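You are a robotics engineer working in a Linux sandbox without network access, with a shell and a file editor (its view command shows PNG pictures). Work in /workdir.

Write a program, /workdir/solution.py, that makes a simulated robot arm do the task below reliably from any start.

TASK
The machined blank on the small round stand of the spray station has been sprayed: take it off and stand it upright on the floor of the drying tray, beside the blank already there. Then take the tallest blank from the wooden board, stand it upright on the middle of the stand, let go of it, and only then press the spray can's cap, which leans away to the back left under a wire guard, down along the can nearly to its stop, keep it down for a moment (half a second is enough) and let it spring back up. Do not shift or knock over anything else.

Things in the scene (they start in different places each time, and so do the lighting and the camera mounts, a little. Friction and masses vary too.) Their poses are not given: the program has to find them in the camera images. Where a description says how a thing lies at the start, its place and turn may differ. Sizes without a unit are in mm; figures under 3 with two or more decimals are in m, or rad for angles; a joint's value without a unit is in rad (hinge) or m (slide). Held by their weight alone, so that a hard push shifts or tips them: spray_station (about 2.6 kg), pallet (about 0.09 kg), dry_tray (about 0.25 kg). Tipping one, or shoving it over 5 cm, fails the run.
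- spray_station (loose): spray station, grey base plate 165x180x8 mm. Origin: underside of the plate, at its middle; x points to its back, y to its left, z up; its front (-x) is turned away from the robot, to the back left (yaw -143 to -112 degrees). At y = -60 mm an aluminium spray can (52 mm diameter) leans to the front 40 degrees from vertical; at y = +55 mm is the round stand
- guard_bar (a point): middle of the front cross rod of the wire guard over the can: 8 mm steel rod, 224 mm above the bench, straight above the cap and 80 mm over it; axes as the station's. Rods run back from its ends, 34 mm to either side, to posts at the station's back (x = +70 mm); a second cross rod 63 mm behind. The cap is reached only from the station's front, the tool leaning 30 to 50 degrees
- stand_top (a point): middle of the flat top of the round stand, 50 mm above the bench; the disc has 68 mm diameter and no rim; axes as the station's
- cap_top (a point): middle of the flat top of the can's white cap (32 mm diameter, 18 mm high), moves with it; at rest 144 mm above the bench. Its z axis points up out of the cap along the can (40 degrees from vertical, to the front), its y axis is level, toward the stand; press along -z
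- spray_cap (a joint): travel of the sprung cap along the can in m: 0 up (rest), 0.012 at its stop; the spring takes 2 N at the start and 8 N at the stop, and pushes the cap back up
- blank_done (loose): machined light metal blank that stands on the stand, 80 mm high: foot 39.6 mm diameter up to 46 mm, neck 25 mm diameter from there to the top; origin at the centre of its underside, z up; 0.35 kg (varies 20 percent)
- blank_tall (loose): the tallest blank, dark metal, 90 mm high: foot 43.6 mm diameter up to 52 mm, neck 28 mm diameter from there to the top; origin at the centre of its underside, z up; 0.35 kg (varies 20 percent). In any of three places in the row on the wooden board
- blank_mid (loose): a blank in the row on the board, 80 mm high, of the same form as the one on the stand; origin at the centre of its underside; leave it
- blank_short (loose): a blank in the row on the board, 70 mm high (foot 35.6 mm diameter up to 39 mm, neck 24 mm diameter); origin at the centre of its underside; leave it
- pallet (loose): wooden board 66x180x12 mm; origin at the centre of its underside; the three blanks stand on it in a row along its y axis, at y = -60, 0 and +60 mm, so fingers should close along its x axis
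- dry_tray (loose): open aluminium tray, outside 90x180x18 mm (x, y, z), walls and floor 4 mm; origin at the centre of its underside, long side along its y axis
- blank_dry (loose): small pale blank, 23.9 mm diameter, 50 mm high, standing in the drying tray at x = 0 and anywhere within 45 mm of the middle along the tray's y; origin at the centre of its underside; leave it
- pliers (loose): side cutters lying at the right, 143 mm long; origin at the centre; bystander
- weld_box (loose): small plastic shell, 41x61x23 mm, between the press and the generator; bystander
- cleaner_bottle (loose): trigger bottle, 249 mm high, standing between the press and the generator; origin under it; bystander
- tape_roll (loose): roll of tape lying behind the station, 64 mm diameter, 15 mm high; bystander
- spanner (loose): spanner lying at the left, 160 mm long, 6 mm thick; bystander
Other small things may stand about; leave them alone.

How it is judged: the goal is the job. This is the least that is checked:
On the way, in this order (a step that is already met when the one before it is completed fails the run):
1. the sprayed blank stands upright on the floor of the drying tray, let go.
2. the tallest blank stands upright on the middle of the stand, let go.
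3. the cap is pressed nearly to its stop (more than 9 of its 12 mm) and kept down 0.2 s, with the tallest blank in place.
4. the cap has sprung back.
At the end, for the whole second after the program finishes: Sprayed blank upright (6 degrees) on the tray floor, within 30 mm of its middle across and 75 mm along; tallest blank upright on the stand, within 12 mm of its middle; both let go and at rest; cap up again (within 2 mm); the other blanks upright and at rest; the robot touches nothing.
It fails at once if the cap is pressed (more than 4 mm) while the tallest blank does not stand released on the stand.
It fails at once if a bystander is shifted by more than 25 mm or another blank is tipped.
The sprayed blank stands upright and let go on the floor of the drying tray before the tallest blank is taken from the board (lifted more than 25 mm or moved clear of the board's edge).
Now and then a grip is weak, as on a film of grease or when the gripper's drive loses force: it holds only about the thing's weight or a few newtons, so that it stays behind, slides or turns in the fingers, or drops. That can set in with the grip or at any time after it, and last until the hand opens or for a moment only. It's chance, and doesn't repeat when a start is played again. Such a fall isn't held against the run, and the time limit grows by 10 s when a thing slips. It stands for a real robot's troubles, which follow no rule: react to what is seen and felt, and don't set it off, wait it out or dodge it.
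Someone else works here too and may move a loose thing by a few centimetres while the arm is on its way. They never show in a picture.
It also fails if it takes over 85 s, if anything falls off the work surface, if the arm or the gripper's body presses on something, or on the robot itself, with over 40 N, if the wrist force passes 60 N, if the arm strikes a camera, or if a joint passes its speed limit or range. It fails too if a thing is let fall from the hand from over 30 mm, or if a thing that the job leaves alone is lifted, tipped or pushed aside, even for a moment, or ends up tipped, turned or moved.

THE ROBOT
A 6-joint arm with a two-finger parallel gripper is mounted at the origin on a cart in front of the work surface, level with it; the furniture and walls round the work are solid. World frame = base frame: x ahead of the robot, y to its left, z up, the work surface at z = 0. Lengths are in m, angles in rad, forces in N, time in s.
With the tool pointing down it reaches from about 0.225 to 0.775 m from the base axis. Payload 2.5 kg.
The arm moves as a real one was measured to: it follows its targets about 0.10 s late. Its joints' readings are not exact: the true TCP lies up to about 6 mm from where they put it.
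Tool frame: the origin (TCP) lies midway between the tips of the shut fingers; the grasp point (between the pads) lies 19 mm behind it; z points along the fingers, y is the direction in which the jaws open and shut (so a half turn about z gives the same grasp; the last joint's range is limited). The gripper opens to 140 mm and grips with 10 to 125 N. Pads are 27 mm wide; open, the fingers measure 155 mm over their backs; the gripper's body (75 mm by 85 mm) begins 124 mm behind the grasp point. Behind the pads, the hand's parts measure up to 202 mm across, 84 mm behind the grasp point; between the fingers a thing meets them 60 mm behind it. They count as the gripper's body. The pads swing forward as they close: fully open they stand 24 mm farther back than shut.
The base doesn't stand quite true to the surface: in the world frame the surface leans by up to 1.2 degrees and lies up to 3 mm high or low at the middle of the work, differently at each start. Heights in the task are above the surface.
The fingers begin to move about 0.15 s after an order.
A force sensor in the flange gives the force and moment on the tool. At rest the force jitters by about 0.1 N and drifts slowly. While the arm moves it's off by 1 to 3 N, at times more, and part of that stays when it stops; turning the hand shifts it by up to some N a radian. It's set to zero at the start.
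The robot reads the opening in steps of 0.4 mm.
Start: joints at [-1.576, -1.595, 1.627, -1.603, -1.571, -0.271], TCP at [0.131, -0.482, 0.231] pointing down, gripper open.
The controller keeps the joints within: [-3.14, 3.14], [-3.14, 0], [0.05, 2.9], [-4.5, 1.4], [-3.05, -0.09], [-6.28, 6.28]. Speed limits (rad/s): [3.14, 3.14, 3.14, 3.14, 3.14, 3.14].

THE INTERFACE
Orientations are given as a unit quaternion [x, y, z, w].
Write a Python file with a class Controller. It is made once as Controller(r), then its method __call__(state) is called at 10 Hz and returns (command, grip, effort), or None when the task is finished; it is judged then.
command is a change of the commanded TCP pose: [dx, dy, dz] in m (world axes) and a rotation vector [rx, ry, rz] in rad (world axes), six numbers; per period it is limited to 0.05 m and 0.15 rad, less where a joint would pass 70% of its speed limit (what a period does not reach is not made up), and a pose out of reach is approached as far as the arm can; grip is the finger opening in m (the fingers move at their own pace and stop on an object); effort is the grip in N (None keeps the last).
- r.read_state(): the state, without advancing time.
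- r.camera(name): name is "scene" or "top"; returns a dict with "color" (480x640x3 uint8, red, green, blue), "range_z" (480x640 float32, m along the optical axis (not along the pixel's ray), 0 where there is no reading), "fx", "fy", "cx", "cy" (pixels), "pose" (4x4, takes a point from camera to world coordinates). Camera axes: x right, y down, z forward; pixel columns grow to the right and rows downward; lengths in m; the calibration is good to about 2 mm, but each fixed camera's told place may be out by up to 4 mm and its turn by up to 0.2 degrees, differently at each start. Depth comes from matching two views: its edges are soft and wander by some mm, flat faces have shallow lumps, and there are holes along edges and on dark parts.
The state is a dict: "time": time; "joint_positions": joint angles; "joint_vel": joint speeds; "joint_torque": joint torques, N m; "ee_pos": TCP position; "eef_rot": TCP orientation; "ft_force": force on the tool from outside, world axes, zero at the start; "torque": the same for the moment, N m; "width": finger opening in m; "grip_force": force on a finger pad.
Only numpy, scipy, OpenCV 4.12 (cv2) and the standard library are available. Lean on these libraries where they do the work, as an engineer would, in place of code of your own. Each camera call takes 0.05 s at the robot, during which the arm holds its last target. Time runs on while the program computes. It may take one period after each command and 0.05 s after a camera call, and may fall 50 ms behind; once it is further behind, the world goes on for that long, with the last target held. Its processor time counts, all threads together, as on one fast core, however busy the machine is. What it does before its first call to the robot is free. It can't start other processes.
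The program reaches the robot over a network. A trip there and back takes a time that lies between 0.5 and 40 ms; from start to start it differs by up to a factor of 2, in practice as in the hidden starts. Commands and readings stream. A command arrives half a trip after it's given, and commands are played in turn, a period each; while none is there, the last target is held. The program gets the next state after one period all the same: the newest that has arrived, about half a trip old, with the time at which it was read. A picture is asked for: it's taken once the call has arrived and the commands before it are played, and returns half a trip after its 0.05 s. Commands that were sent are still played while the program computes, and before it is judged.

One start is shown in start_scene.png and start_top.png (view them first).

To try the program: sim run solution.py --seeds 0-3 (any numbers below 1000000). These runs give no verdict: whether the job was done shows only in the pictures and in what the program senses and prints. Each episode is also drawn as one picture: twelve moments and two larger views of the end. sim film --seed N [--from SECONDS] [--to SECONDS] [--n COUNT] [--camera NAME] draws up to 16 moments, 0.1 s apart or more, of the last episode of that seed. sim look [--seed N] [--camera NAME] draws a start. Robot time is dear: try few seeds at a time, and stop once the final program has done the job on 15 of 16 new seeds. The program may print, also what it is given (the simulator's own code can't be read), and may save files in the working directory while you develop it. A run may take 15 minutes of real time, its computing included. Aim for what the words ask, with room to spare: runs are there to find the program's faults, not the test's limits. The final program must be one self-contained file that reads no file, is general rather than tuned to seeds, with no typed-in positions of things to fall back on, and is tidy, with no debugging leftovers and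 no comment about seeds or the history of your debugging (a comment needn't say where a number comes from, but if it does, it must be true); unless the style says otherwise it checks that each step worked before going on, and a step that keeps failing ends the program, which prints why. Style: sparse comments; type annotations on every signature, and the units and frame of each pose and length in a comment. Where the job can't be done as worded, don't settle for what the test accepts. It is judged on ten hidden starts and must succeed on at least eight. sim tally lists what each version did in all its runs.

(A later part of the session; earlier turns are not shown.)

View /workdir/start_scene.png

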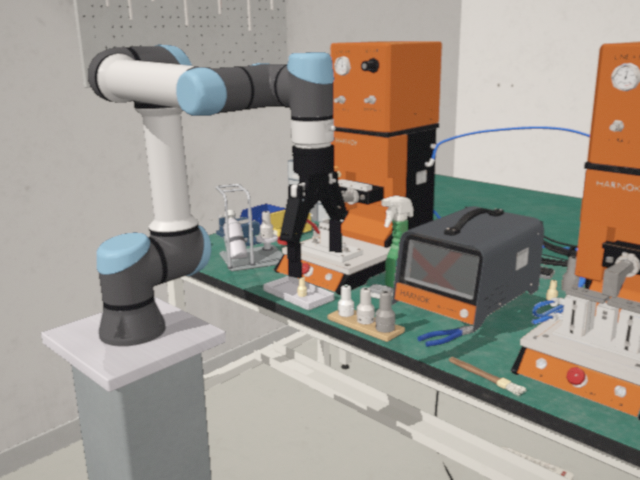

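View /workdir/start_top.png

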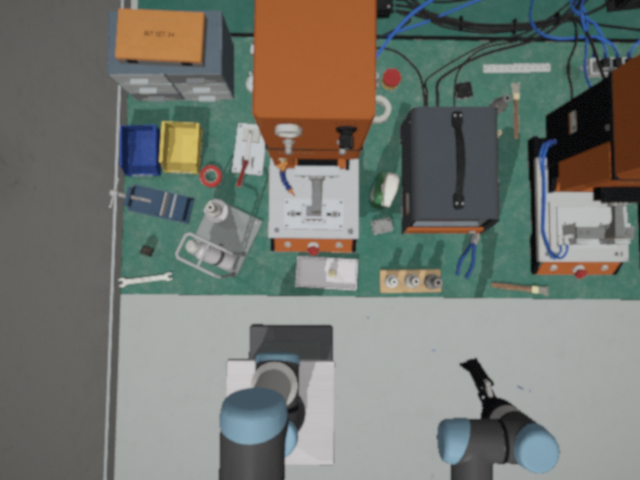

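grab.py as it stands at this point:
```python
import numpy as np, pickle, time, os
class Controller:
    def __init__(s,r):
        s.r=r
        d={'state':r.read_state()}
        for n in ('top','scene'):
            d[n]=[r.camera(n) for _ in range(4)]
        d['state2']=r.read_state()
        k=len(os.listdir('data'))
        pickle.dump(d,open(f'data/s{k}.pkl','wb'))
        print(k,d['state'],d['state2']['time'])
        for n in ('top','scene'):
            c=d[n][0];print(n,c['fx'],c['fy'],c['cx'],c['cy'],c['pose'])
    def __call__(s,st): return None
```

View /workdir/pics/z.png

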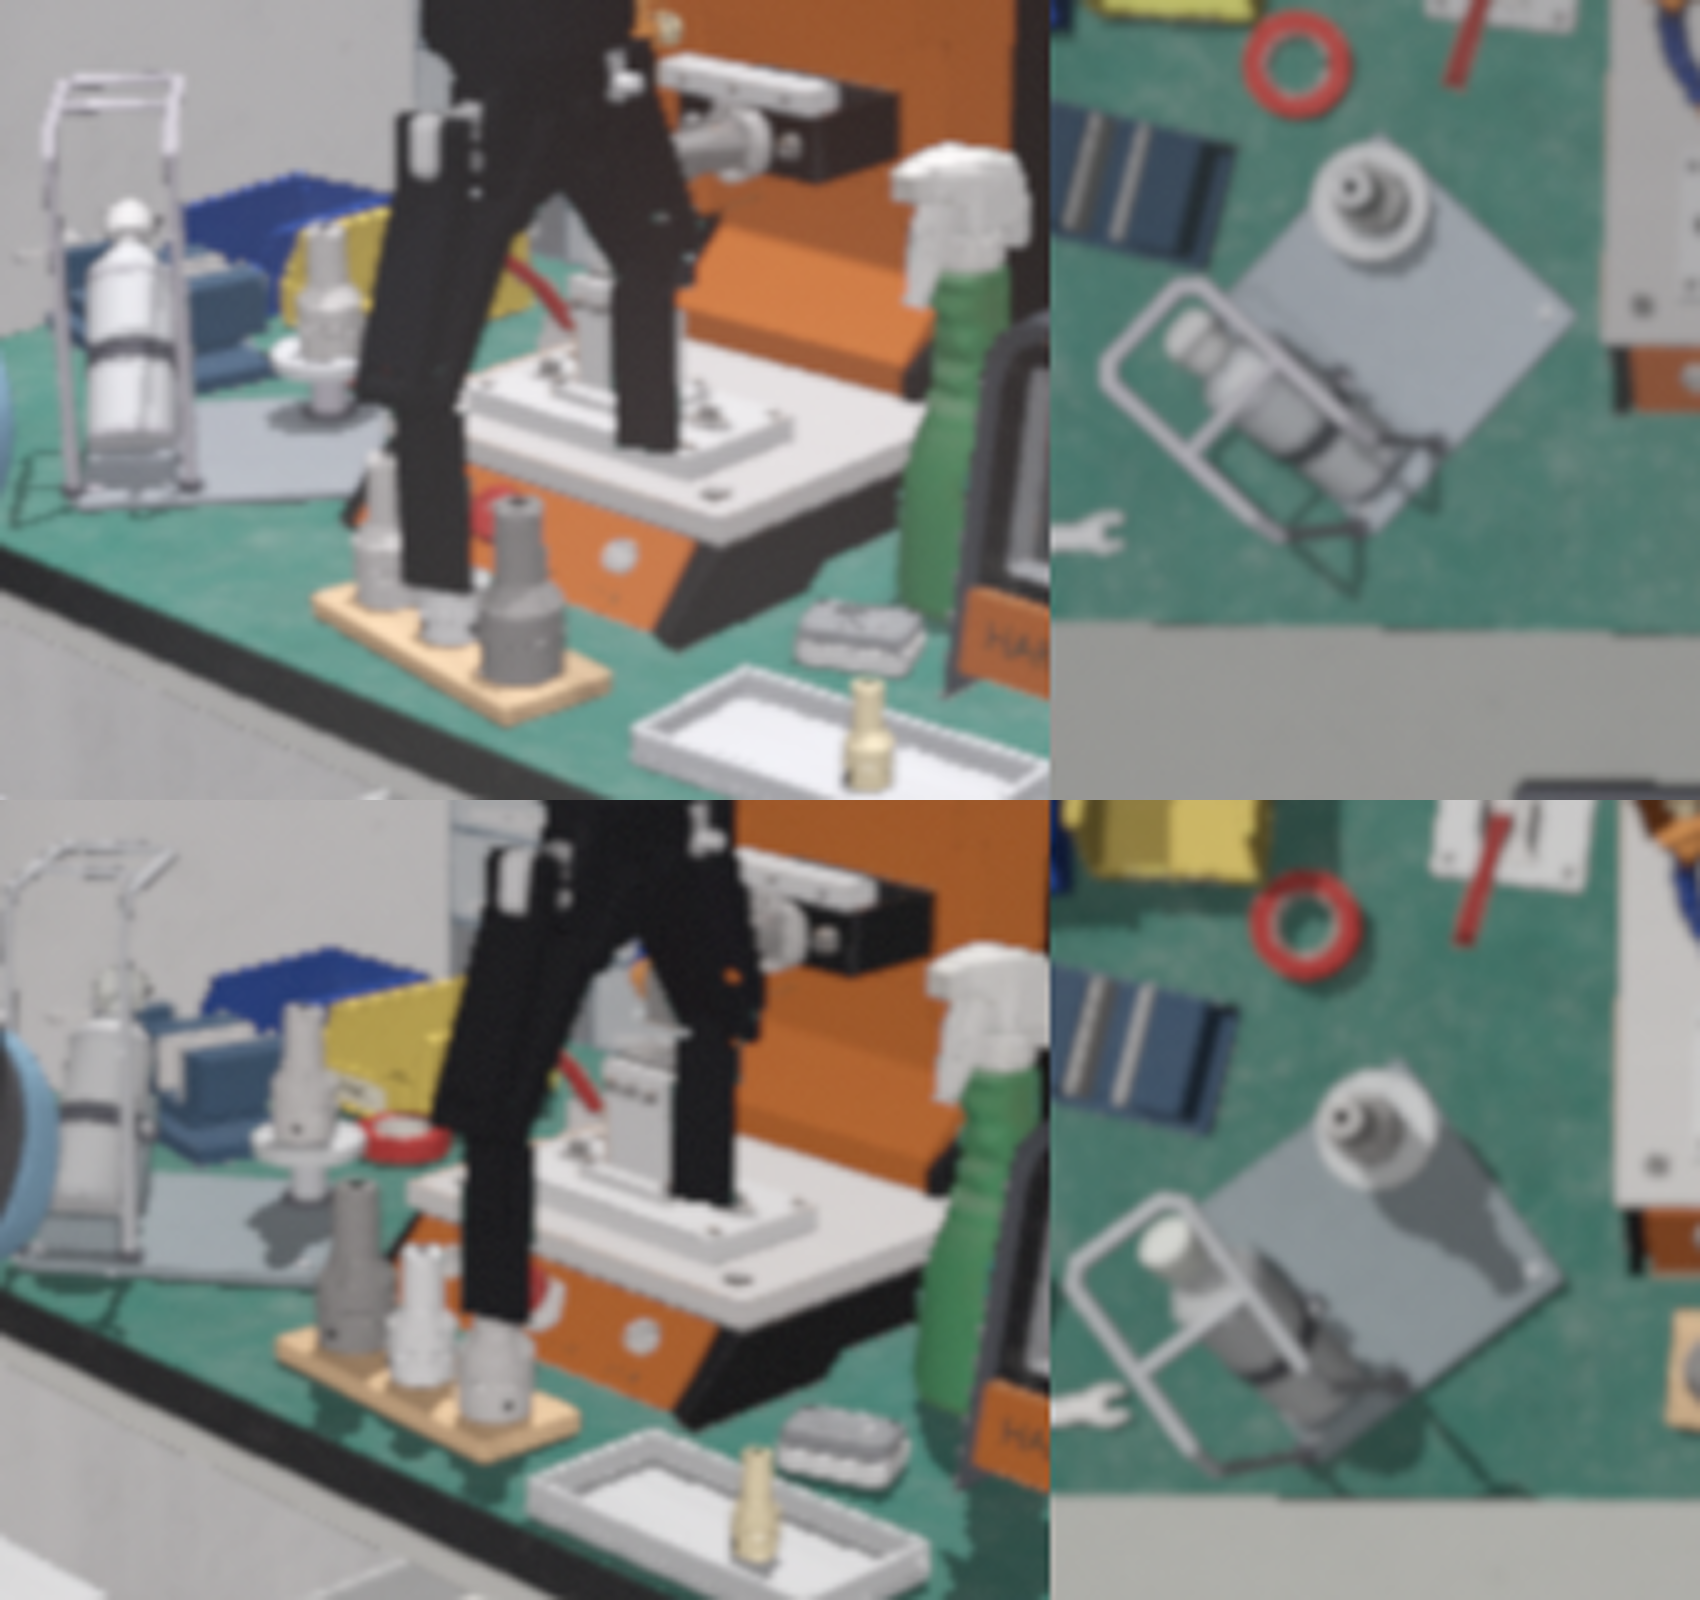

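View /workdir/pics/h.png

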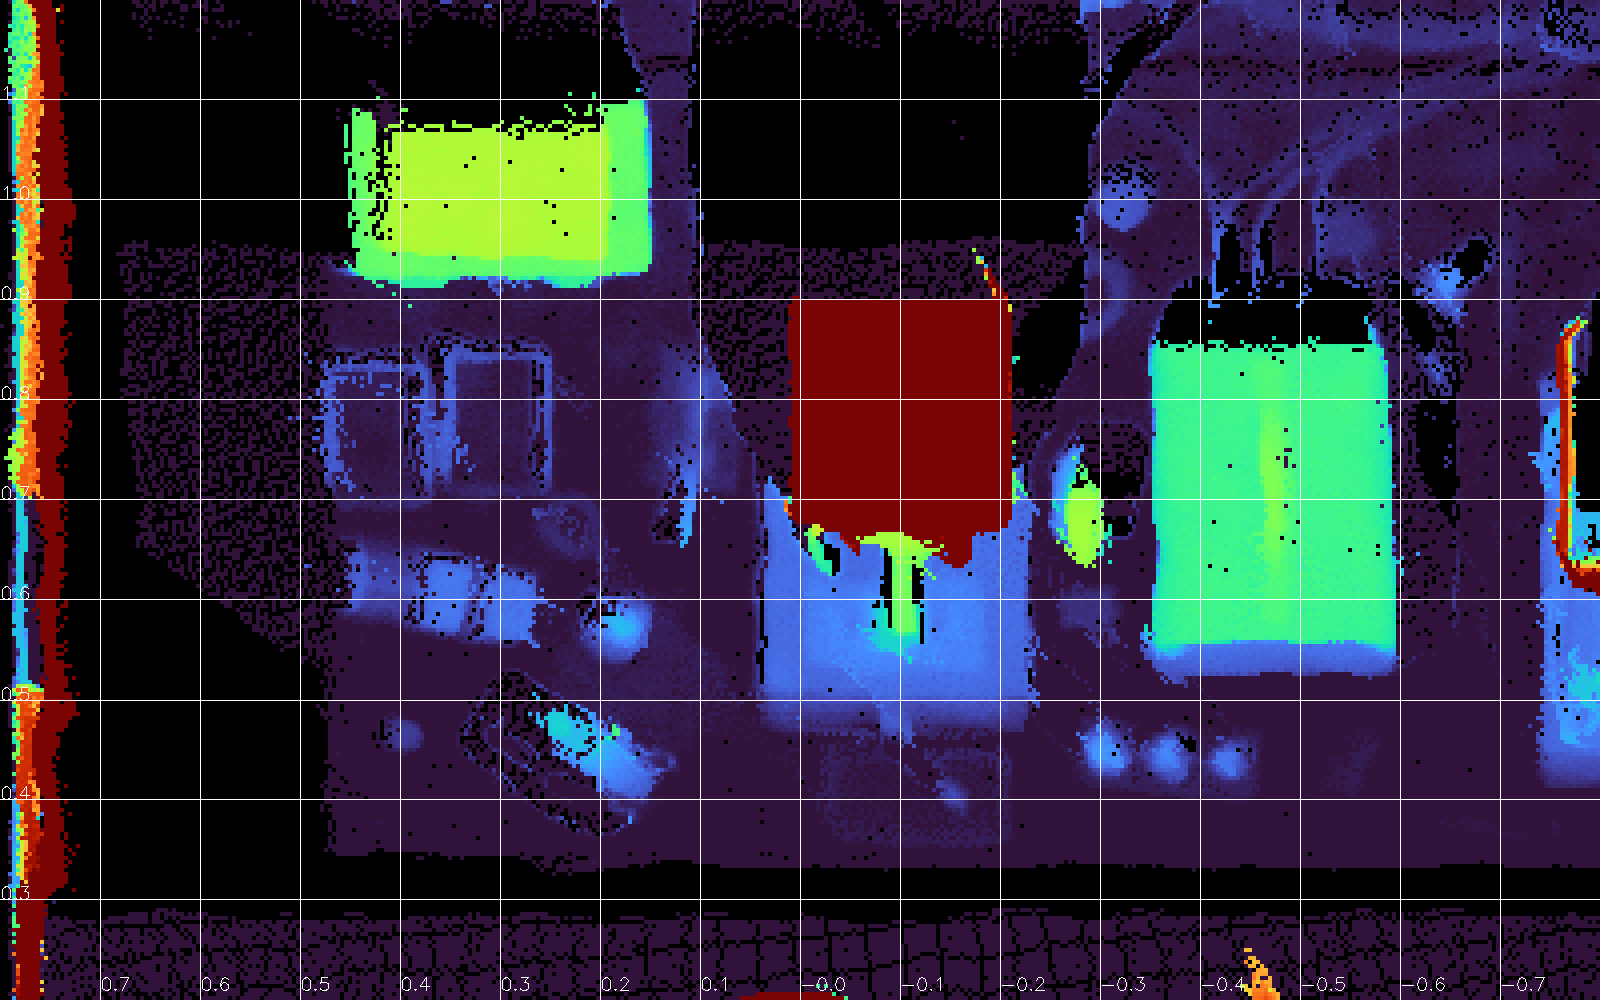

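```bash
cd /workdir; cat > p_head.py <<'E'
"""Change the blank on the spray station's stand, then press the spray can's cap.

Lengths are in m, angles in rad, forces in N and times in s. Unless a comment says otherwise,
points and poses are in the bench frame: the robot's base frame, tilted and lifted so that the
work surface is z = 0. A spot is (x, y, yaw) of a thing's origin in that frame.
"""
from __future__ import annotations

from collections.abc import Callable, Generator, Sequence
from dataclasses import dataclass, field
from itertools import product
from typing import Any

import cv2
import numpy as np
from scipy import ndimage
from scipy.spatial.transform import Rotation, Slerp

Array = np.ndarray
UP = np.array([0.0, 0.0, 1.0])


class Failure(Exception):
    """A step did not work and cannot be made good."""


E
cat > p_see.py <<'E'
# ---------------------------------------------------------------- shapes

def unit(vector: Array) -> Array:
    return vector / np.linalg.norm(vector, axis=-1, keepdims=True)


def heading(yaw: float) -> Array:
    return np.array([np.cos(yaw), np.sin(yaw), 0.0])


def turn(yaw: float) -> Rotation:
    return Rotation.from_rotvec(yaw * UP)


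def locate(spot: Array, points: Array | Sequence[float]) -> Array:
    """Points in a thing's frame -> bench frame."""
    return turn(spot[2]).apply(points) + [spot[0], spot[1], 0.0]


def relate(spot: Array, points: Array | Sequence[float]) -> Array:
    """Points in the bench frame -> a thing's frame."""
    return turn(-spot[2]).apply(np.subtract(points, [spot[0], spot[1], 0.0]))


def line(start: Array, end: Array, step: float = 0.005) -> Array:
    """Short segments (n, 2, 3) along a straight line."""
    knots = np.linspace(start, end, max(2, round(np.linalg.norm(end - start) / step) + 1))
    return np.stack([knots[:-1], knots[1:]], axis=1)


class Tube:
    """A solid cylinder between two points of its thing's frame."""

    def __init__(self, start: Sequence[float], end: Sequence[float], radius: float) -> None:
        self.start, self.end, self.radius = np.array(start), np.array(end), radius
        self.axis = unit(self.end - self.start)

    def edges(self, eye: Array) -> Array:
        side = unit(np.cross(self.axis, eye - self.start)) * self.radius
        angles = np.linspace(0, 2 * np.pi, 25)[:, None]
        rim = np.cos(angles) * side + np.sin(angles) * np.cross(self.axis, side)
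        rim = np.stack([rim[:-1], rim[1:]], axis=1)
        flank = line(self.start, self.end)
        return np.concatenate([flank + side, flank - side, rim + self.start, rim + self.end])

    def contains(self, points: Array) -> Array:
        offset = points - self.start
        along = offset @ self.axis
        inside = (offset ** 2).sum(-1) - along ** 2 < (self.radius - 0.0003) ** 2
        return inside & (along > 0) & (along < np.linalg.norm(self.end - self.start))


class Box:
    """A solid box between two corners of its thing's frame."""

    def __init__(self, low: Sequence[float], high: Sequence[float]) -> None:
        self.low, self.high = np.array(low), np.array(high)

    def edges(self, eye: Array) -> Array:
        corners = np.array(list(product(*zip(self.low, self.high))))
        return np.concatenate([line(a, b) for a in corners for b in corners
                               if (a < b).sum() == 1 and (a <= b).all()])

    def contains(self, points: Array) -> Array:
        return ((points > self.low) & (points < self.high)).all(-1)


Shape = Sequence[Tube | Box]


def outline(shape: Shape, eye: Array) -> Array:
    """The edge segments (n, 2, 3) of a shape that show from `eye`; all in the shape's frame."""
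    segments = np.concatenate([part.edges(eye) for part in shape])
    middles = segments.mean(axis=1)
    rays = middles[:, None] + unit(eye - middles)[:, None] * np.geomspace(0.002, 0.12, 16)[:, None]
    hidden = np.any([part.contains(rays).any(axis=1) for part in shape], axis=0)
    return segments[~hidden]


@dataclass(frozen=True)
class Blank:
    name: str
    height: float  # m, as are the next three
    shoulder: float
    foot_radius: float
    neck_radius: float

    def shape(self, base: Array | Sequence[float] = (0.0, 0.0, 0.0), axis: Array = UP) -> Shape:
        """The blank with its underside's centre at `base` and its neck toward `axis`."""
        shoulder, top = base + self.shoulder * axis, base + self.height * axis
        return [Tube(base, shoulder, self.foot_radius), Tube(shoulder, top, self.neck_radius),
                Tube(top, top + 0.0001 * axis, 0.4 * self.neck_radius)]


SPRAYED = Blank("sprayed blank", 0.080, 0.046, 0.0198, 0.0125)
TALL = Blank("tallest blank", 0.090, 0.052, 0.0218, 0.014)
DRY = Blank("dry blank", 0.050, 0.028, 0.012, 0.007)

# Station frame. The x of the stand and of the cap were measured in the cameras' pictures.
STAND_TOP = np.array([-0.045, 0.055, 0.050])
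CAP_TOP = np.array([-0.055, -0.060, 0.144])
CAN_LEAN = np.radians(40)
CAN_AXIS = np.array([-np.sin(CAN_LEAN), 0.0, np.cos(CAN_LEAN)])
GUARD_HEIGHT = 0.224
STATION_YAWS = np.radians(np.arange(-152, -102, 3))


def guard() -> Shape:
    front, sides = CAP_TOP[0], (CAP_TOP[1] - 0.034, CAP_TOP[1] + 0.034)
    cross = [Tube((x, sides[0], GUARD_HEIGHT), (x, sides[1], GUARD_HEIGHT), 0.004)
             for x in (front, front + 0.063)]
    rails = [Tube((front, y, GUARD_HEIGHT), (0.070, y, GUARD_HEIGHT), 0.004) for y in sides]
    posts = [Tube((0.070, y, 0.008), (0.070, y, GUARD_HEIGHT), 0.004) for y in sides]
    return cross + rails + posts


STATION = [Box((-0.0825, -0.090, 0.0), (0.0825, 0.090, 0.008)),
           Tube(STAND_TOP - 0.006 * UP, STAND_TOP, 0.034),
           Tube(CAP_TOP - 0.018 * CAN_AXIS, CAP_TOP, 0.016),
           Tube(CAP_TOP - 0.150 * CAN_AXIS, CAP_TOP - 0.045 * CAN_AXIS, 0.026),
           *guard()]
BOARD_TOP = 0.012
BOARD = [Box((-0.033, -0.090, 0.0), (0.033, 0.090, BOARD_TOP))]
TRAY_FLOOR = 0.004
TRAY_INSIDE = np.array([0.041, 0.086])  # half the inner width and length
TRAY = [Box((-0.045, -0.090, 0.0), (-0.041, 0.090, 0.018)),
        Box((0.041, -0.090, 0.0), (0.045, 0.090, 0.018)),
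        Box((-0.045, -0.090, 0.0), (0.045, -0.086, 0.018)),
        Box((-0.045, 0.086, 0.0), (0.045, 0.090, 0.018))]


# ---------------------------------------------------------------- seeing

CELL = 0.003  # m, of the overhead maps
AREA_LOW, AREA_SIZE = np.array([0.25, -0.72]), (190, 460)  # the maps' corner (x, y) and cells


def cell_to_xy(cells: Array | Sequence[float]) -> Array:
    return AREA_LOW + CELL * np.asarray(cells)


class View:
    """One camera's picture, averaged over some frames."""

    def __init__(self, frames: Sequence[dict[str, Any]], bench: Array) -> None:
        """`bench` (4x4) takes points from the bench frame to the base frame."""
        first = frames[0]
        self.focal = np.array([first["fx"], first["fy"]])  # pixels
        self.centre = np.array([first["cx"], first["cy"]])  # pixels
        pose = np.linalg.inv(bench) @ first["pose"]
        self.axes, self.eye = pose[:3, :3], pose[:3, 3]
        self.color = sum(frame["color"].astype(np.float32) for frame in frames) / len(frames)
        readings = sum((frame["range_z"] > 0).astype(np.float32) for frame in frames)
        self.depth = sum(frame["range_z"] for frame in frames) / np.maximum(readings, 1)
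        self.edges = self._edge_field()

    def _edge_field(self) -> Array:
        """Per pixel: edge strength (0 to 1) times cosine and sine of twice the edge's normal."""
        du, dv = (cv2.Scharr(self.color, cv2.CV_32F, *order, scale=1 / 32)
                  for order in ((1, 0), (0, 1)))
        mean = np.full((1, 3), 1 / 3)
        cosine, sine = cv2.transform(du * du - dv * dv, mean), cv2.transform(2 * du * dv, mean)
        slope = np.sqrt(cv2.magnitude(cosine, sine)) + 1e-3
        gain = 1 / (slope * (slope + 15))
        return cv2.merge([cosine * gain, sine * gain])

    def project(self, points: Array) -> Array:
        local = (points - self.eye) @ self.axes
        return local[..., :2] / local[..., 2:] * self.focal + self.centre

    def cloud(self) -> tuple[Array, Array]:
        """The points that have a depth reading, and their hue, saturation and value."""
        rows, columns = np.nonzero(self.depth)
        rays = (np.column_stack([columns, rows]) - self.centre) / self.focal
        local = np.column_stack([rays, np.ones(len(rays))]) * self.depth[rows, columns, None]
        hsv = cv2.cvtColor(self.color, cv2.COLOR_RGB2HSV)
        return local @ self.axes.T + self.eye, hsv[rows, columns]

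    def match(self, segments: Array, shifts: Array, bias: Array) -> Array:
        """How well the segments lie on edges (-1 to 1), for each of the shifts (n, 3).

        `bias` (pixels) is added to every projection.
        """
        ends = self.project(segments)
        step = ends[:, 1] - ends[:, 0]
        length = np.linalg.norm(step, axis=1)
        twice = 2 * np.arctan2(step[:, 1], step[:, 0])
        weights = -np.column_stack([np.cos(twice), np.sin(twice)]) * length[:, None] / length.sum()
        middles = segments.mean(axis=1)
        pixels = self.project(middles)
        per_metre = (self.project(middles + 0.01 * np.eye(3)[:, None]) - pixels) / 0.01
        where = shifts.astype(np.float32) @ per_metre.reshape(3, -1).astype(np.float32)
        where += (pixels + bias).ravel().astype(np.float32)
        found = cv2.remap(self.edges, where.reshape(len(shifts), -1, 2), None, cv2.INTER_LINEAR)
        return found.reshape(len(shifts), -1) @ weights.ravel().astype(np.float32)


class Overhead:
    """Maps of the bench from the top camera, indexed [x, y]: height and colour classes."""

    def __init__(self, view: View) -> None:
        points, hsv = view.cloud()
        cells = np.rint((points[:, :2] - AREA_LOW) / CELL).astype(int)
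        keep = np.flatnonzero(((cells >= 0) & (cells < AREA_SIZE)).all(axis=1))
        keep = keep[np.argsort(points[keep, 2])]
        highest = np.full(AREA_SIZE, -1)
        highest[tuple(cells[keep].T)] = keep
        gap, nearest = ndimage.distance_transform_edt(highest < 0, return_indices=True)
        highest = highest[tuple(nearest)]
        self.height = np.where(gap < 3, points[highest, 2], np.nan)
        hue, saturation, self.value = np.moveaxis(hsv[highest], -1, 0)
        low = np.abs(self.height - 0.01) < 0.025
        self.grey = low & (saturation < 0.2)
        self.wood = low & (np.abs(hue - 40) < 25) & (np.abs(saturation - 0.38) < 0.2)


def find_bench(view: View) -> Array:
    """The bench frame (4x4, bench to base), from a view in the base frame of the green mat."""
    points, hsv = view.cloud()
    mat = (np.abs(hsv[:, 0] - 155) < 30) & (hsv[:, 1] > 0.2) & (np.abs(points[:, 2]) < 0.03)
    points = points[mat & (np.linalg.norm(points[:, :2], axis=1) < 0.85)]
    if len(points) < 2000:
        raise Failure("the work surface does not show in the top camera")
    design = np.column_stack([points[:, :2], np.ones(len(points))])
    inliers = np.ones(len(points), bool)
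    for tolerance in (0.008, 0.005, 0.005):
        plane = np.linalg.lstsq(design[inliers], points[inliers, 2], rcond=None)[0]
        inliers = np.abs(design @ plane - points[:, 2]) < tolerance
    bench = np.eye(4)
    bench[:3, :3] = Rotation.from_rotvec([plane[1], -plane[0], 0.0]).as_matrix()
    bench[2, 3] = plane[2]
    return bench


def grid(reach: float, step: float, first: Array = np.eye(3)[0], second: Array = np.eye(3)[1]) -> Array:
    """Shifts (n, 3) up to `reach` along two directions."""
    ticks = np.arange(-round(reach / step), round(reach / step) + 1) * step
    return (ticks[:, None, None] * first + ticks[:, None] * second).reshape(-1, 3)


def fit(shape: Shape, view: View, spot: Array, reach: float, yaws: Array = np.zeros(1),
        bias: Array = np.zeros(2)) -> tuple[Array, float]:
    """The spot within `reach` of a guess, and turned by one of `yaws`, that best explains the
    view's edges; and its score."""
    segments = outline(shape, relate(spot, view.eye)).reshape(-1, 3)
    fine = np.radians([-1.0, -0.5, 0.0, 0.5, 1.0]) if len(yaws) > 1 else yaws
    for shifts, turns in ((grid(reach, 0.003), yaws), (grid(0.003, 0.001), 2 * fine),
                          (grid(0.001, 0.00033), fine)):
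        scores = np.array([view.match(locate(spot + yaw * UP, segments).reshape(-1, 2, 3), shifts, bias)
                           for yaw in turns])
        best_turn, best_shift = np.unravel_index(scores.argmax(), scores.shape)
        spot = spot + shifts[best_shift] + turns[best_turn] * UP
    return spot, float(scores.max())


def patches(mask: Array, least_area: float) -> list[Array]:
    """The spot of each sizeable patch of an overhead mask, with y along the patch's long side."""
    mask = cv2.morphologyEx(mask.astype(np.uint8), cv2.MORPH_OPEN, np.ones((2, 2), np.uint8))
    mask = cv2.morphologyEx(mask, cv2.MORPH_CLOSE, np.ones((3, 3), np.uint8))
    spots = []
    for contour in cv2.findContours(mask, cv2.RETR_EXTERNAL, cv2.CHAIN_APPROX_SIMPLE)[0]:
        if cv2.contourArea(contour) * CELL ** 2 > least_area:
            corners = cell_to_xy(cv2.boxPoints(cv2.minAreaRect(contour))[:, ::-1])
            short = min(np.diff(corners[:3], axis=0), key=np.linalg.norm)
            yaw = (np.arctan2(short[1], short[0]) + np.pi / 2) % np.pi - np.pi / 2
            spots.append(np.array([*corners.mean(axis=0), yaw]))
    return spots
E
cat > t1.py <<'E'
import pickle,time,sys
exec(open('p_head.py').read()+open('p_see.py').read())
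def draw(v,items,box,bias=np.zeros(2),s=4):
    a,b,e,f=box
    im=cv2.resize(v.color[a:b,e:f,::-1].astype('u1'),None,fx=s,fy=s,interpolation=cv2.INTER_CUBIC)
    for shape,spot in items:
        seg=outline(shape,relate(spot,v.eye)).mean(1)
        for p in (v.project(locate(spot,seg))+bias-[e,a]+.5)*s-.5: cv2.circle(im,tuple(np.rint(p).astype(int).tolist()),1,(0,0,255),-1)
    return im
if __name__=='__main__':
  R=[]
  for k in range(16):
    d=pickle.load(open(f'data/s{k}.pkl','rb'));t=time.process_time()
    B=find_bench(View(d['top'],np.eye(4)));top=View(d['top'],B);sc=View(d['scene'],B);o=Overhead(top)
    t1=time.process_time()
    G=patches(o.grey,.005);W=patches(o.wood,.003)
    st=[fit(STATION,top,np.array([*g[:2],STATION_YAWS.mean()]),.06,STATION_YAWS-STATION_YAWS.mean()) for g in G]
    t2=time.process_time()
    y=np.radians([-4,-2,0,2,4])
    tr=[fit(TRAY,top,g,.012,y) for g in G];bo=[fit(BOARD,top,g,.012,y) for g in W]
    print(k,B[2].round(4),'t',round(t1-t,2),round(t2-t1,2),round(time.process_time()-t2,2),[[round(x[1],2) for x in l] for l in (st,tr,bo)])
    st,tr,bo=[max(l,key=lambda x:x[1])[0] for l in (st,tr,bo)]
    print('   ',st.round(3),tr.round(3),bo.round(3))
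    R.append((B,st,tr,bo))
    if k in(0,11):
        it=[(STATION,st),(TRAY,tr),(BOARD,bo)]
        cv2.imwrite(f'pics/o{k}.png',np.vstack([draw(top,it,(180,320,150,460),s=5),draw(sc,it,(175,350,160,470),s=5)]))
  pickle.dump(R,open('fits.pkl','wb'))
E
OMP_NUM_THREADS=1 python3 t1.py
```

View /workdir/pics/o0.png

```text
0 [ 0.0196  0.0023  0.9998 -0.0145] t 0.45 1.77 0.1 [[0.08, 0.37, 0.09], [0.25, 0.09, 0.54], [0.03, 0.6]]
    [ 0.504  0.173 -2.155] [ 0.406 -0.12   0.   ] [ 0.446 -0.368 -0.076]
1 [-1.510e-02  3.000e-04  9.999e-01  1.800e-03] t 0.28 1.47 0.08 [[0.09, 0.32, 0.09], [0.25, 0.08, 0.47], [0.21, 0.58]]
    [ 0.527  0.205 -1.955] [ 0.407 -0.122  0.   ] [ 0.443 -0.393  0.026]
2 [ 5.700e-03  1.490e-02  9.999e-01 -6.000e-04] t 0.19 2.01 0.08 [[0.09, 0.33, 0.14], [0.25, 0.06, 0.46], [0.18, 0.56]]
    [ 0.498  0.198 -2.426] [ 0.419 -0.094 -0.068] [ 0.428 -0.344 -0.093]
3 [6.000e-04 1.060e-02 9.999e-01 4.000e-03] t 0.2 1.66 0.11 [[0.07, 0.35, 0.09], [0.27, 0.06, 0.49], [0.11, 0.57]]
    [ 0.518  0.184 -2.47 ] [ 0.423 -0.375  0.055] [ 0.403 -0.135 -0.165]
4 [ 4.000e-04  1.720e-02  9.999e-01 -9.600e-03] t 0.2 1.17 0.05 [[0.1, 0.36], [0.48, 0.1], [0.26, 0.59]]
    [ 0.496  0.175 -2.033] [ 0.436 -0.375 -0.048] [ 0.418 -0.062 -0.026]
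5 [-0.013   0.0014  0.9999  0.0102] t 0.18 1.56 0.07 [[0.07, 0.36, 0.07], [0.19, 0.12, 0.45], [0.27, 0.54]]
    [ 0.519  0.175 -2.269] [ 0.426 -0.374  0.067] [ 0.407 -0.135 -0.165]
6 [-1.310e-02 -3.300e-03  9.999e-01 -9.000e-04] t 0.2 1.86 0.07 [[0.07, 0.38, 0.08], [0.18, 0.1, 0.49], [0.25, 0.58]]
    [ 0.487  0.194 -2.155] [ 0.399 -0.133 -0.055] [ 0.41  -0.373 -0.148]
7 [1.370e-02 1.810e-02 9.997e-01 5.000e-04] t 0.2 1.57 0.07 [[0.06, 0.09, 0.36], [0.2, 0.49, 0.07], [0.26, 0.59]]
    [ 0.478  0.18  -2.077] [ 0.421 -0.081  0.06 ] [ 0.415 -0.366  0.036]
8 [-0.0129  0.0105  0.9999  0.0088] t 0.2 1.47 0.07 [[0.07, 0.33, 0.11], [0.25, 0.1, 0.52], [0.24, 0.58]]
    [ 0.523  0.182 -2.426] [ 0.408 -0.117 -0.048] [ 0.453 -0.375 -0.053]
9 [-0.0095 -0.0012  1.      0.0048] t 0.19 1.68 0.11 [[0.08, 0.36, 0.11], [0.25, 0.09, 0.49], [0.25, 0.59]]
    [ 0.516  0.201 -2.051] [ 0.406 -0.362 -0.054] [ 0.402 -0.143 -0.054]
10 [-0.0117 -0.007   0.9999  0.0052] t 0.25 1.72 0.11 [[0.11, 0.34, 0.12], [0.24, 0.13, 0.48], [0.12, 0.56]]
    [ 0.551  0.174 -2.147] [ 0.409 -0.326  0.038] [ 0.423 -0.11  -0.013]
11 [ 0.0047 -0.0065  1.     -0.005 ] t 0.23 1.09 0.06 [[0.33, 0.11], [0.04, 0.44], [0.31, 0.57]]
    [ 0.475  0.189 -2.461] [ 0.382 -0.315  0.016] [ 0.407 -0.084 -0.07 ]
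12 [ 0.0189 -0.0089  0.9998 -0.0094] t 0.25 1.77 0.09 [[0.08, 0.39, 0.11], [0.24, 0.12, 0.49], [0.25, 0.57]]
    [ 0.49   0.18  -2.042] [ 0.416 -0.078 -0.017] [ 0.402 -0.39  -0.054]
13 [ 0.0055 -0.0075  1.      0.0014] t 0.25 1.19 0.08 [[0.35, 0.1], [0.08, 0.47], [0.21, 0.53]]
    [ 0.492  0.197 -2.094] [ 0.415 -0.345  0.059] [ 0.411 -0.107 -0.117]
14 [-0.0098  0.0057  0.9999  0.0042] t 0.26 2.05 0.09 [[0.09, 0.37, 0.09], [0.19, 0.14, 0.53], [0.24, 0.55]]
    [ 0.519  0.165 -2.103] [ 0.405 -0.136  0.041] [ 0.406 -0.387  0.   ]
15 [ 0.0014  0.0165  0.9999 -0.0013] t 0.23 1.63 0.09 [[0.09, 0.34, 0.1], [0.2, 0.09, 0.43], [0.27, 0.54]]
    [ 0.484  0.179 -1.929] [ 0.404 -0.121 -0.091] [ 0.389 -0.353 -0.067]
```

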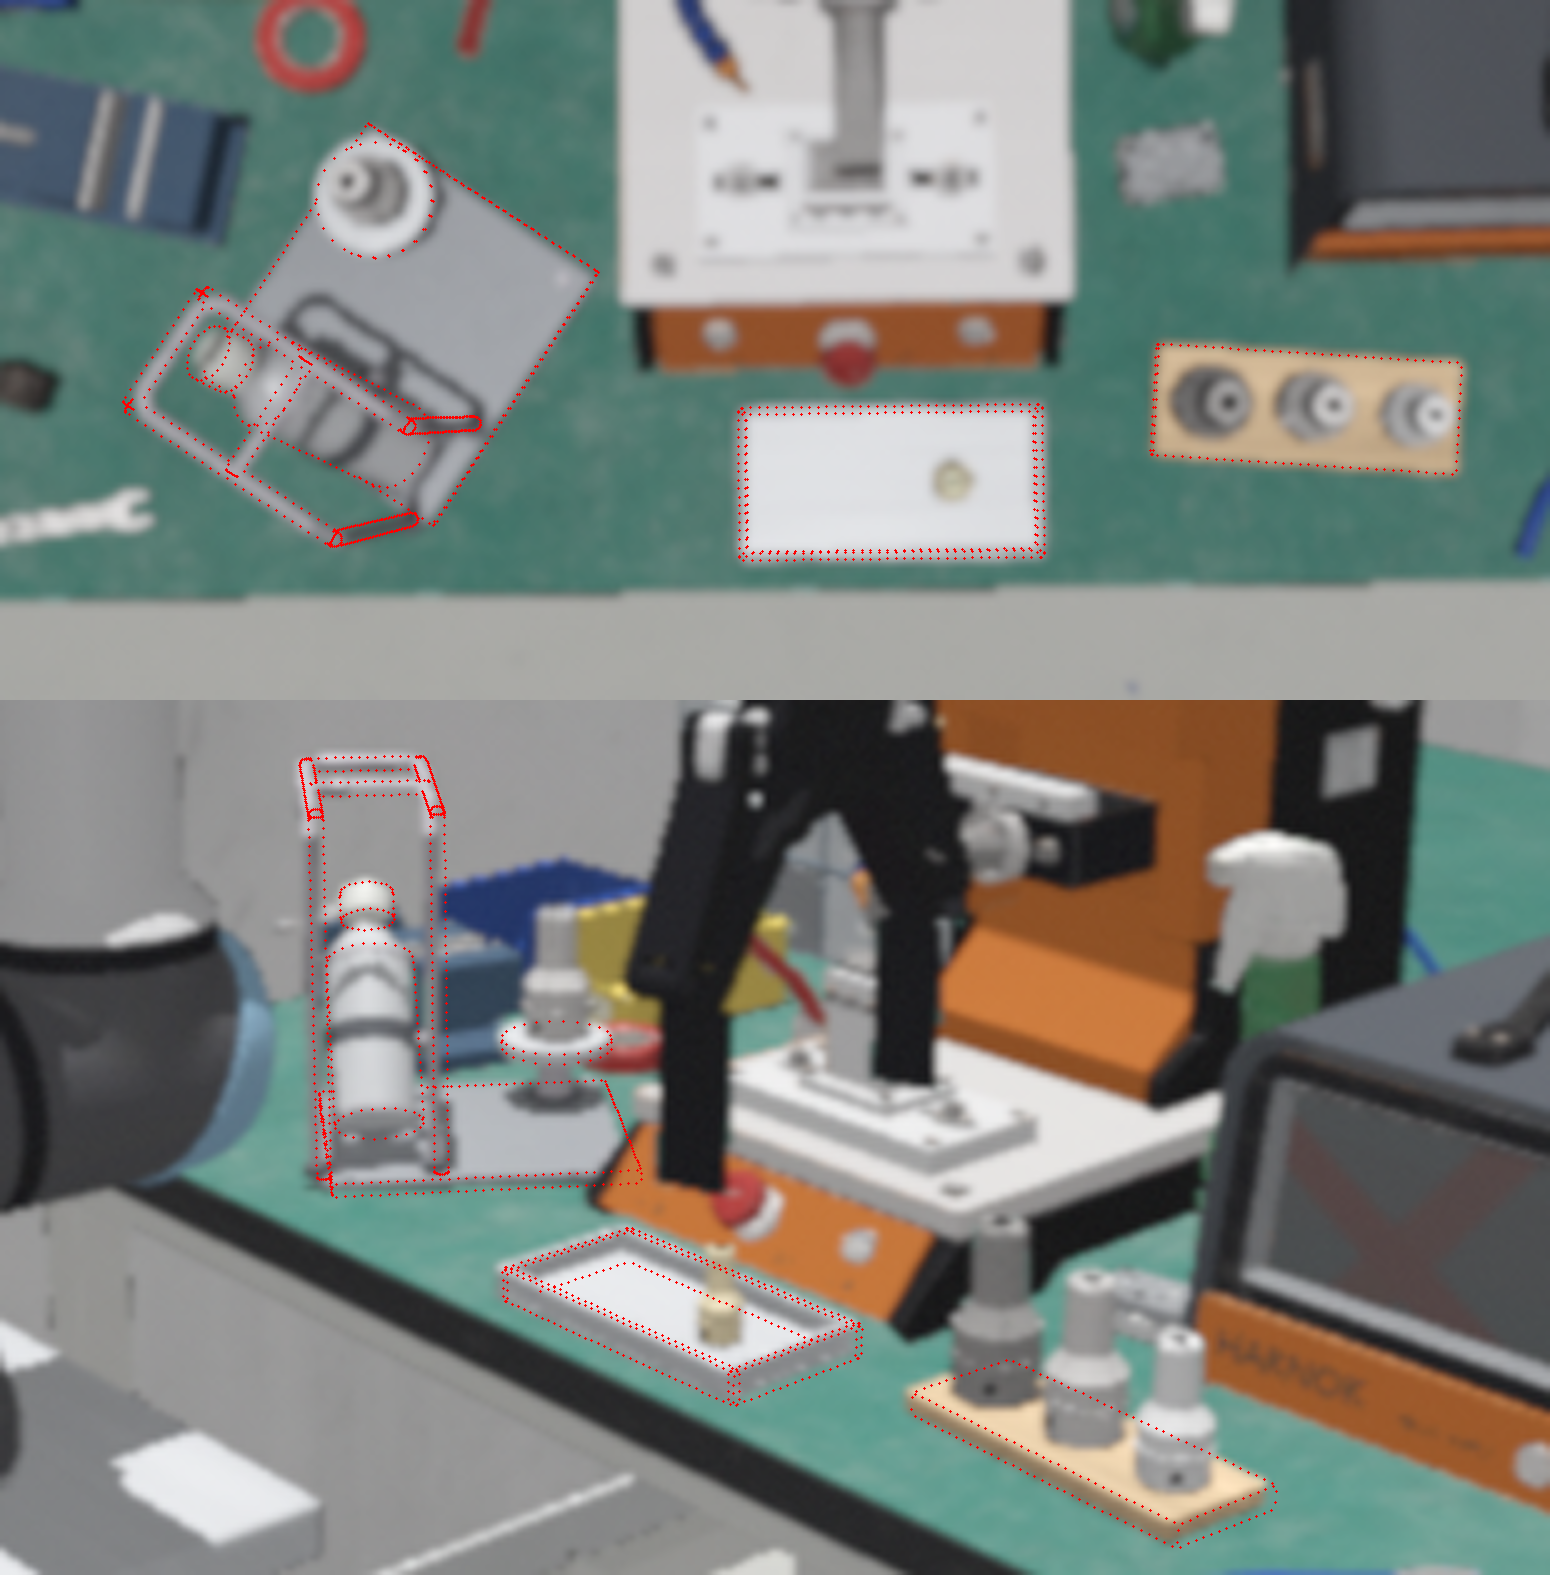

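```bash
cd /workdir; cat > t2.py <<'E'
from t1 import *
np.set_printoptions(suppress=True,linewidth=200,precision=1)
R=pickle.load(open('fits.pkl','rb'));out=[]
MID=Blank('m',.08,.046,.0198,.0125);SH=Blank('s',.07,.039,.0178,.012)
def bias(shape,v,spot):
    seg=locate(spot,outline(shape,relate(spot,v.eye)).reshape(-1,3)).reshape(-1,2,3)
    c=[(a,b) for a in np.arange(-4,4.1,.25) for b in np.arange(-4,4.1,.25)]
    s=[v.match(seg,np.zeros((1,3)),np.array(x))[0] for x in c];return np.array(c[np.argmax(s)]),max(s)
for k in range(16):
    d=pickle.load(open(f'data/s{k}.pkl','rb'));B,st,tr,bo=R[k]
    top=View(d['top'],B);sc=View(d['scene'],B);o=Overhead(top)
    st,_=fit(STATION[:1],top,st,.004,np.radians([-1,0,1]))
    def off(shape,sp,r=.008):
        s,q=fit(shape,top,sp,r);return relate(sp,[s[0],s[1],0])[:2]*1000,q
    a=[off(STATION[1:2],st),off(STATION[2:3],st),off(STATION[4:8],st),off(STATION[4:5],st),off(SPRAYED.shape(STAND_TOP),st)]
    row=np.concatenate([x[0] for x in a]);out.append(row)
    print(k,row,[round(x[1],2) for x in a])
    for y in(-.06,0,.06):
        p=locate(bo,[0,y,0]);i,j=np.rint((p[:2]-AREA_LOW)/CELL).astype(int)
        r=[off(b.shape([0,y,.012]),bo,.005) for b in (TALL,MID,SH)]
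        print('     ',y,'h',round(np.nanmax(ndimage.uniform_filter(o.height[i-6:i+7,j-6:j+7],3))*1000),'v',round(np.median(o.value[i-4:i+5,j-4:j+5])),[round(x[1],2) for x in r],max(r,key=lambda x:x[1])[0])
    print('      bias',[ (b.tolist(),round(float(q),2)) for b,q in (bias(STATION,sc,R[k][1]),bias(TRAY,sc,tr),bias(BOARD,sc,bo))])
print(np.median(out,0),np.std(out,0))
E
OMP_NUM_THREADS=1 python3 t2.py
```

```text
0 [-2.6  3.9 -3.2  7.1  3.   2.1  2.9  4.  -1.5  4.6] [0.64, 0.28, 0.39, 0.4, 0.33]
      -0.06 h 78 v 187 [0.26, 0.33, 0.33] [0.2 1.4]
      0 h 89 v 176 [0.3, 0.34, 0.31] [ 2.  -0.2]
      0.06 h 104 v 140 [0.41, 0.42, 0.39] [ 0.2 -2. ]
      bias [([-1.25, -1.0], 0.27), ([-1.5, 0.5], 0.34), ([-1.75, -0.5], 0.42)]
1 [-2.4  1.5  6.9  0.   4.3  1.8  3.8  3.8  0.3  0.1] [0.6, 0.29, 0.34, 0.38, 0.29]
      -0.06 h 90 v 159 [0.25, 0.26, 0.23] [-0.6  1. ]
      0 h 98 v 127 [0.28, 0.26, 0.25] [-0.6  2. ]
      0.06 h 79 v 179 [0.25, 0.27, 0.23] [0.8 3.3]
      bias [([1.75, -1.75], 0.26), ([3.25, -3.0], 0.29), ([2.25, -3.25], 0.4)]
2 [-2.   3.9  5.9  2.4  3.6  2.2  3.3  3.4  0.2  3.3] [0.51, 0.34, 0.39, 0.39, 0.25]
      -0.06 h 101 v 122 [0.41, 0.39, 0.39] [0.3 0.4]
      0 h 79 v 175 [0.23, 0.29, 0.34] [-0.6 -0.7]
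      0.06 h 92 v 160 [0.32, 0.36, 0.36] [ 1.8 -1.2]
      bias [([-2.25, 0.25], 0.21), ([-3.75, -1.0], 0.36), ([-2.75, 0.25], 0.37)]
3 [-2.1  3.3  5.7  2.   4.2  2.3  4.   2.   1.7  2.9] [0.64, 0.28, 0.37, 0.38, 0.29]
      -0.06 h 99 v 119 [0.38, 0.41, 0.38] [-0.3 -0.1]
      0 h 81 v 179 [0.26, 0.3, 0.3] [0.9 0.5]
      0.06 h 88 v 169 [0.32, 0.36, 0.32] [0.3 0.1]
      bias [([0.0, -1.5], 0.23), ([0.75, -0.25], 0.36), ([-0.25, -0.5], 0.33)]
4 [-2.9  1.9  3.9  0.5  3.4  0.7  3.4  2.9  2.4  1.2] [0.59, 0.37, 0.4, 0.42, 0.34]
      -0.06 h 89 v 173 [0.31, 0.36, 0.34] [0.7 0. ]
      0 h 102 v 149 [0.5, 0.53, 0.47] [0.3 0.3]
      0.06 h 81 v 178 [0.26, 0.28, 0.27] [-1.   0.3]
      bias [([-0.75, -3.5], 0.28), ([-1.0, -4.0], 0.38), ([-0.25, -3.5], 0.43)]
5 [-2.6  3.5  1.7  4.1  3.3  2.3  2.6  3.1  3.   5.7] [0.56, 0.34, 0.41, 0.4, 0.29]
      -0.06 h 101 v 124 [0.42, 0.46, 0.4] [-1.3 -0.5]
      0 h 75 v 158 [0.24, 0.25, 0.25] [-1.2  0.8]
      0.06 h 89 v 150 [0.3, 0.35, 0.35] [-0.5  0.9]
      bias [([-1.0, -1.25], 0.24), ([-1.25, -1.75], 0.37), ([-1.5, -1.0], 0.37)]
6 [-2.6  3.9 -1.7  6.1  2.7  1.4  2.1  2.2 -4.6  2.1] [0.59, 0.31, 0.39, 0.41, 0.37]
      -0.06 h 87 v 163 [0.31, 0.36, 0.32] [-1.1  0.8]
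      0 h 101 v 141 [0.4, 0.38, 0.35] [-0.4  0.3]
      0.06 h 80 v 180 [0.28, 0.28, 0.29] [0.2 1. ]
      bias [([-0.75, -3.0], 0.29), ([-0.25, -4.0], 0.32), ([0.0, -4.0], 0.41)]
7 [-2.4  2.8  9.9  6.1  4.5  2.2  3.9  5.3  0.2  2.4] [0.62, 0.27, 0.37, 0.4, 0.34]
      -0.06 h 80 v 152 [0.27, 0.31, 0.32] [-1.3  1. ]
      0 h 96 v 117 [0.39, 0.36, 0.34] [0.4 0.7]
      0.06 h 90 v 153 [0.32, 0.35, 0.31] [2.  0.6]
      bias [([-0.5, 1.75], 0.27), ([-0.5, 3.25], 0.35), ([-0.5, 2.75], 0.43)]
8 [-2.2  3.6  4.9  1.2  4.4  3.3  4.3  2.1 -3.3  4.4] [0.61, 0.26, 0.35, 0.38, 0.34]
      -0.06 h 76 v 178 [0.26, 0.28, 0.24] [0.2 2.7]
      0 h 91 v 184 [0.28, 0.29, 0.27] [-0.3  0.3]
      0.06 h 100 v 139 [0.34, 0.33, 0.3] [0.3 0.7]
      bias [([0.5, -1.0], 0.26), ([0.5, -2.0], 0.35), ([0.75, -2.25], 0.37)]
9 [-2.2  1.9  4.8  3.   6.3  1.6  5.8  0.5 -3.2  4.3] [0.64, 0.29, 0.42, 0.43, 0.35]
      -0.06 h 91 v 174 [0.32, 0.36, 0.37] [ 1.1 -1.3]
      0 h 100 v 153 [0.49, 0.53, 0.49] [-1.  -0.1]
      0.06 h 78 v 182 [0.26, 0.29, 0.3] [-1.   0.6]
      bias [([0.75, -0.75], 0.25), ([1.25, -1.75], 0.38), ([1.25, -1.0], 0.38)]
10 [-2.2  0.9  6.5  1.1  4.1  1.6  3.8 -2.7 -5.1 -0.2] [0.59, 0.38, 0.39, 0.4, 0.33]
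      -0.06 h 101 v 131 [0.43, 0.47, 0.41] [ 0.7 -0.3]
      0 h 88 v 169 [0.3, 0.35, 0.35] [1.3 0. ]
      0.06 h 78 v 174 [0.24, 0.27, 0.27] [-0.   0.3]
      bias [([-2.5, -1.75], 0.21), ([-1.25, 0.0], 0.37), ([-2.25, -0.75], 0.38)]
11 [-2.3  3.5  5.2  2.3  3.3  2.5  3.2  3.  -3.7  1.2] [0.51, 0.39, 0.41, 0.42, 0.27]
      -0.06 h 90 v 158 [0.25, 0.3, 0.3] [-0.4  0.3]
      0 h 79 v 177 [0.2, 0.24, 0.24] [-0.7  1. ]
      0.06 h 101 v 121 [0.37, 0.4, 0.35] [-0.   0.3]
      bias [([1.25, 1.75], 0.19), ([2.75, 0.0], 0.4), ([0.0, 1.0], 0.3)]
12 [-3.3  2.   7.4  1.   5.3  2.1  4.5  5.1  0.6  0.3] [0.58, 0.3, 0.43, 0.44, 0.34]
      -0.06 h 77 v 174 [0.27, 0.33, 0.31] [-1.8  2.9]
      0 h 102 v 134 [0.37, 0.32, 0.31] [0.2 1.7]
      0.06 h 90 v 174 [0.31, 0.32, 0.3] [-1.7  1.2]
      bias [([0.75, 0.5], 0.29), ([1.0, 0.25], 0.35), ([1.75, 0.5], 0.44)]
13 [-2.1  2.2  3.4  0.8  4.5  0.3  3.8  1.5 -3.2  4.7] [0.53, 0.36, 0.44, 0.45, 0.35]
      -0.06 h 76 v 194 [0.23, 0.26, 0.24] [ 0.9 -1.6]
      0 h 89 v 174 [0.28, 0.35, 0.32] [ 0.8 -0.9]
      0.06 h 102 v 127 [0.39, 0.42, 0.37] [-2.6 -0.6]
      bias [([-0.5, -0.5], 0.23), ([-0.25, 1.25], 0.32), ([0.0, 1.0], 0.33)]
14 [-1.5  1.8  7.3  0.9  5.3  0.9  4.3 -0.1 -2.2  4.2] [0.63, 0.34, 0.41, 0.43, 0.33]
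      -0.06 h 91 v 169 [0.32, 0.33, 0.31] [2.  0.7]
      0 h 103 v 135 [0.34, 0.33, 0.32] [0.3 1. ]
      0.06 h 79 v 182 [0.28, 0.31, 0.32] [-0.7  0.7]
      bias [([-0.75, -1.75], 0.25), ([-0.75, -1.75], 0.35), ([-0.75, -1.5], 0.41)]
15 [-2.7  2.2  7.6  0.8  4.7  1.8  4.8  4.1 -4.3  1.9] [0.56, 0.29, 0.42, 0.44, 0.37]
      -0.06 h 98 v 154 [0.33, 0.32, 0.3] [0.6 0.7]
      0 h 77 v 177 [0.25, 0.24, 0.22] [0.9 6.4]
      0.06 h 90 v 176 [0.25, 0.25, 0.24] [-0.4  0.6]
      bias [([2.0, -1.0], 0.25), ([3.5, 1.25], 0.34), ([2.25, 0.0], 0.4)]
[-2.4  2.5  5.4  1.6  4.3  1.9  3.8  2.9 -1.8  2.6] [0.4 0.9 3.3 2.2 0.9 0.7 0.9 2.  2.5 1.8]
```

```bash
cd /workdir; cat > ik.py <<'E'
from t1 import *
from scipy.optimize import least_squares
np.set_printoptions(suppress=True,linewidth=200,precision=2)
def fk(q):
    T=np.diag([-1.,-1,1,1])
    for th,d,a,al in zip(q,(.1625,0,0,.1333,.0997,.0996+.244),(0,-.425,-.3922,0,0,0),(np.pi/2,0,0,np.pi/2,-np.pi/2,0)):
        c,s,ca,sa=np.cos(th),np.sin(th),np.cos(al),np.sin(al)
        T=T@np.array([[c,-s*ca,s*sa,a*c],[s,c*ca,-c*sa,a*s],[0,sa,ca,d],[0,0,0,1]])
    return T
print(fk([-1.576308, -1.5945,1.627212,-1.6035,-1.5708,-0.27132])[:3,3]*1000)
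for B,st,_,_ in pickle.load(open('fits.pkl','rb')):
    row=[]
    for lean in (40,35,32):
      for s in (.03,.045):
        p=locate(st,np.array([-.051,-.06,.144])+s*CAN_AXIS);l=np.radians(lean);z=turn(st[2]).apply([np.sin(l),0,-np.cos(l)])
        r=least_squares(lambda q:np.r_[fk(np.r_[q,0])[:3,3]-p,fk(np.r_[q,0])[:3,2]-z],[.3,-1,1,-1.6,-1.57])
        row.append(r.x[2] if r.cost<1e-9 else -1)
    print(np.array(row),r.x)
E
python3 ik.py
```

```text
[ 130.64 -482.34  230.95]
[0.86 0.77 0.97 0.89 1.03 0.96] [ 0.43 -0.97  0.96 -1.07 -1.85]
[0.86 0.78 0.96 0.89 1.02 0.95] [ 0.51 -0.96  0.95 -1.11 -1.91]
[0.53 0.39 0.7  0.6  0.79 0.7 ] [ 0.39 -0.82  0.7  -0.92 -1.74]
[0.39 0.12 0.6  0.47 0.7  0.6 ] [ 0.35 -0.76  0.6  -0.87 -1.74]
[0.99 0.92 1.09 1.02 1.14 1.08] [ 0.47 -1.04  1.08 -1.14 -1.89]
[0.66 0.55 0.8  0.71 0.88 0.79] [ 0.4  -0.87  0.79 -0.98 -1.82]
[0.85 0.77 0.96 0.89 1.03 0.96] [ 0.47 -0.97  0.96 -1.06 -1.83]
[1.   0.93 1.09 1.03 1.15 1.08] [ 0.48 -1.05  1.08 -1.13 -1.87]
[0.41 0.17 0.61 0.49 0.71 0.61] [ 0.36 -0.77  0.61 -0.88 -1.76]
[0.81 0.72 0.92 0.85 0.99 0.91] [ 0.49 -0.94  0.91 -1.07 -1.88]
[0.62 0.51 0.77 0.67 0.84 0.76] [ 0.41 -0.85  0.76 -1.   -1.87]
[0.68 0.58 0.83 0.74 0.9  0.82] [ 0.38 -0.89  0.82 -0.96 -1.73]
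[0.99 0.92 1.08 1.01 1.14 1.07] [ 0.48 -1.04  1.07 -1.13 -1.88]
[0.88 0.8  0.99 0.91 1.05 0.98] [ 0.49 -0.98  0.98 -1.08 -1.86]
[0.87 0.79 0.97 0.9  1.03 0.96] [ 0.43 -0.97  0.96 -1.09 -1.88]
[1.12 1.05 1.19 1.13 1.24 1.18] [ 0.51 -1.11  1.18 -1.2  -1.92]
```

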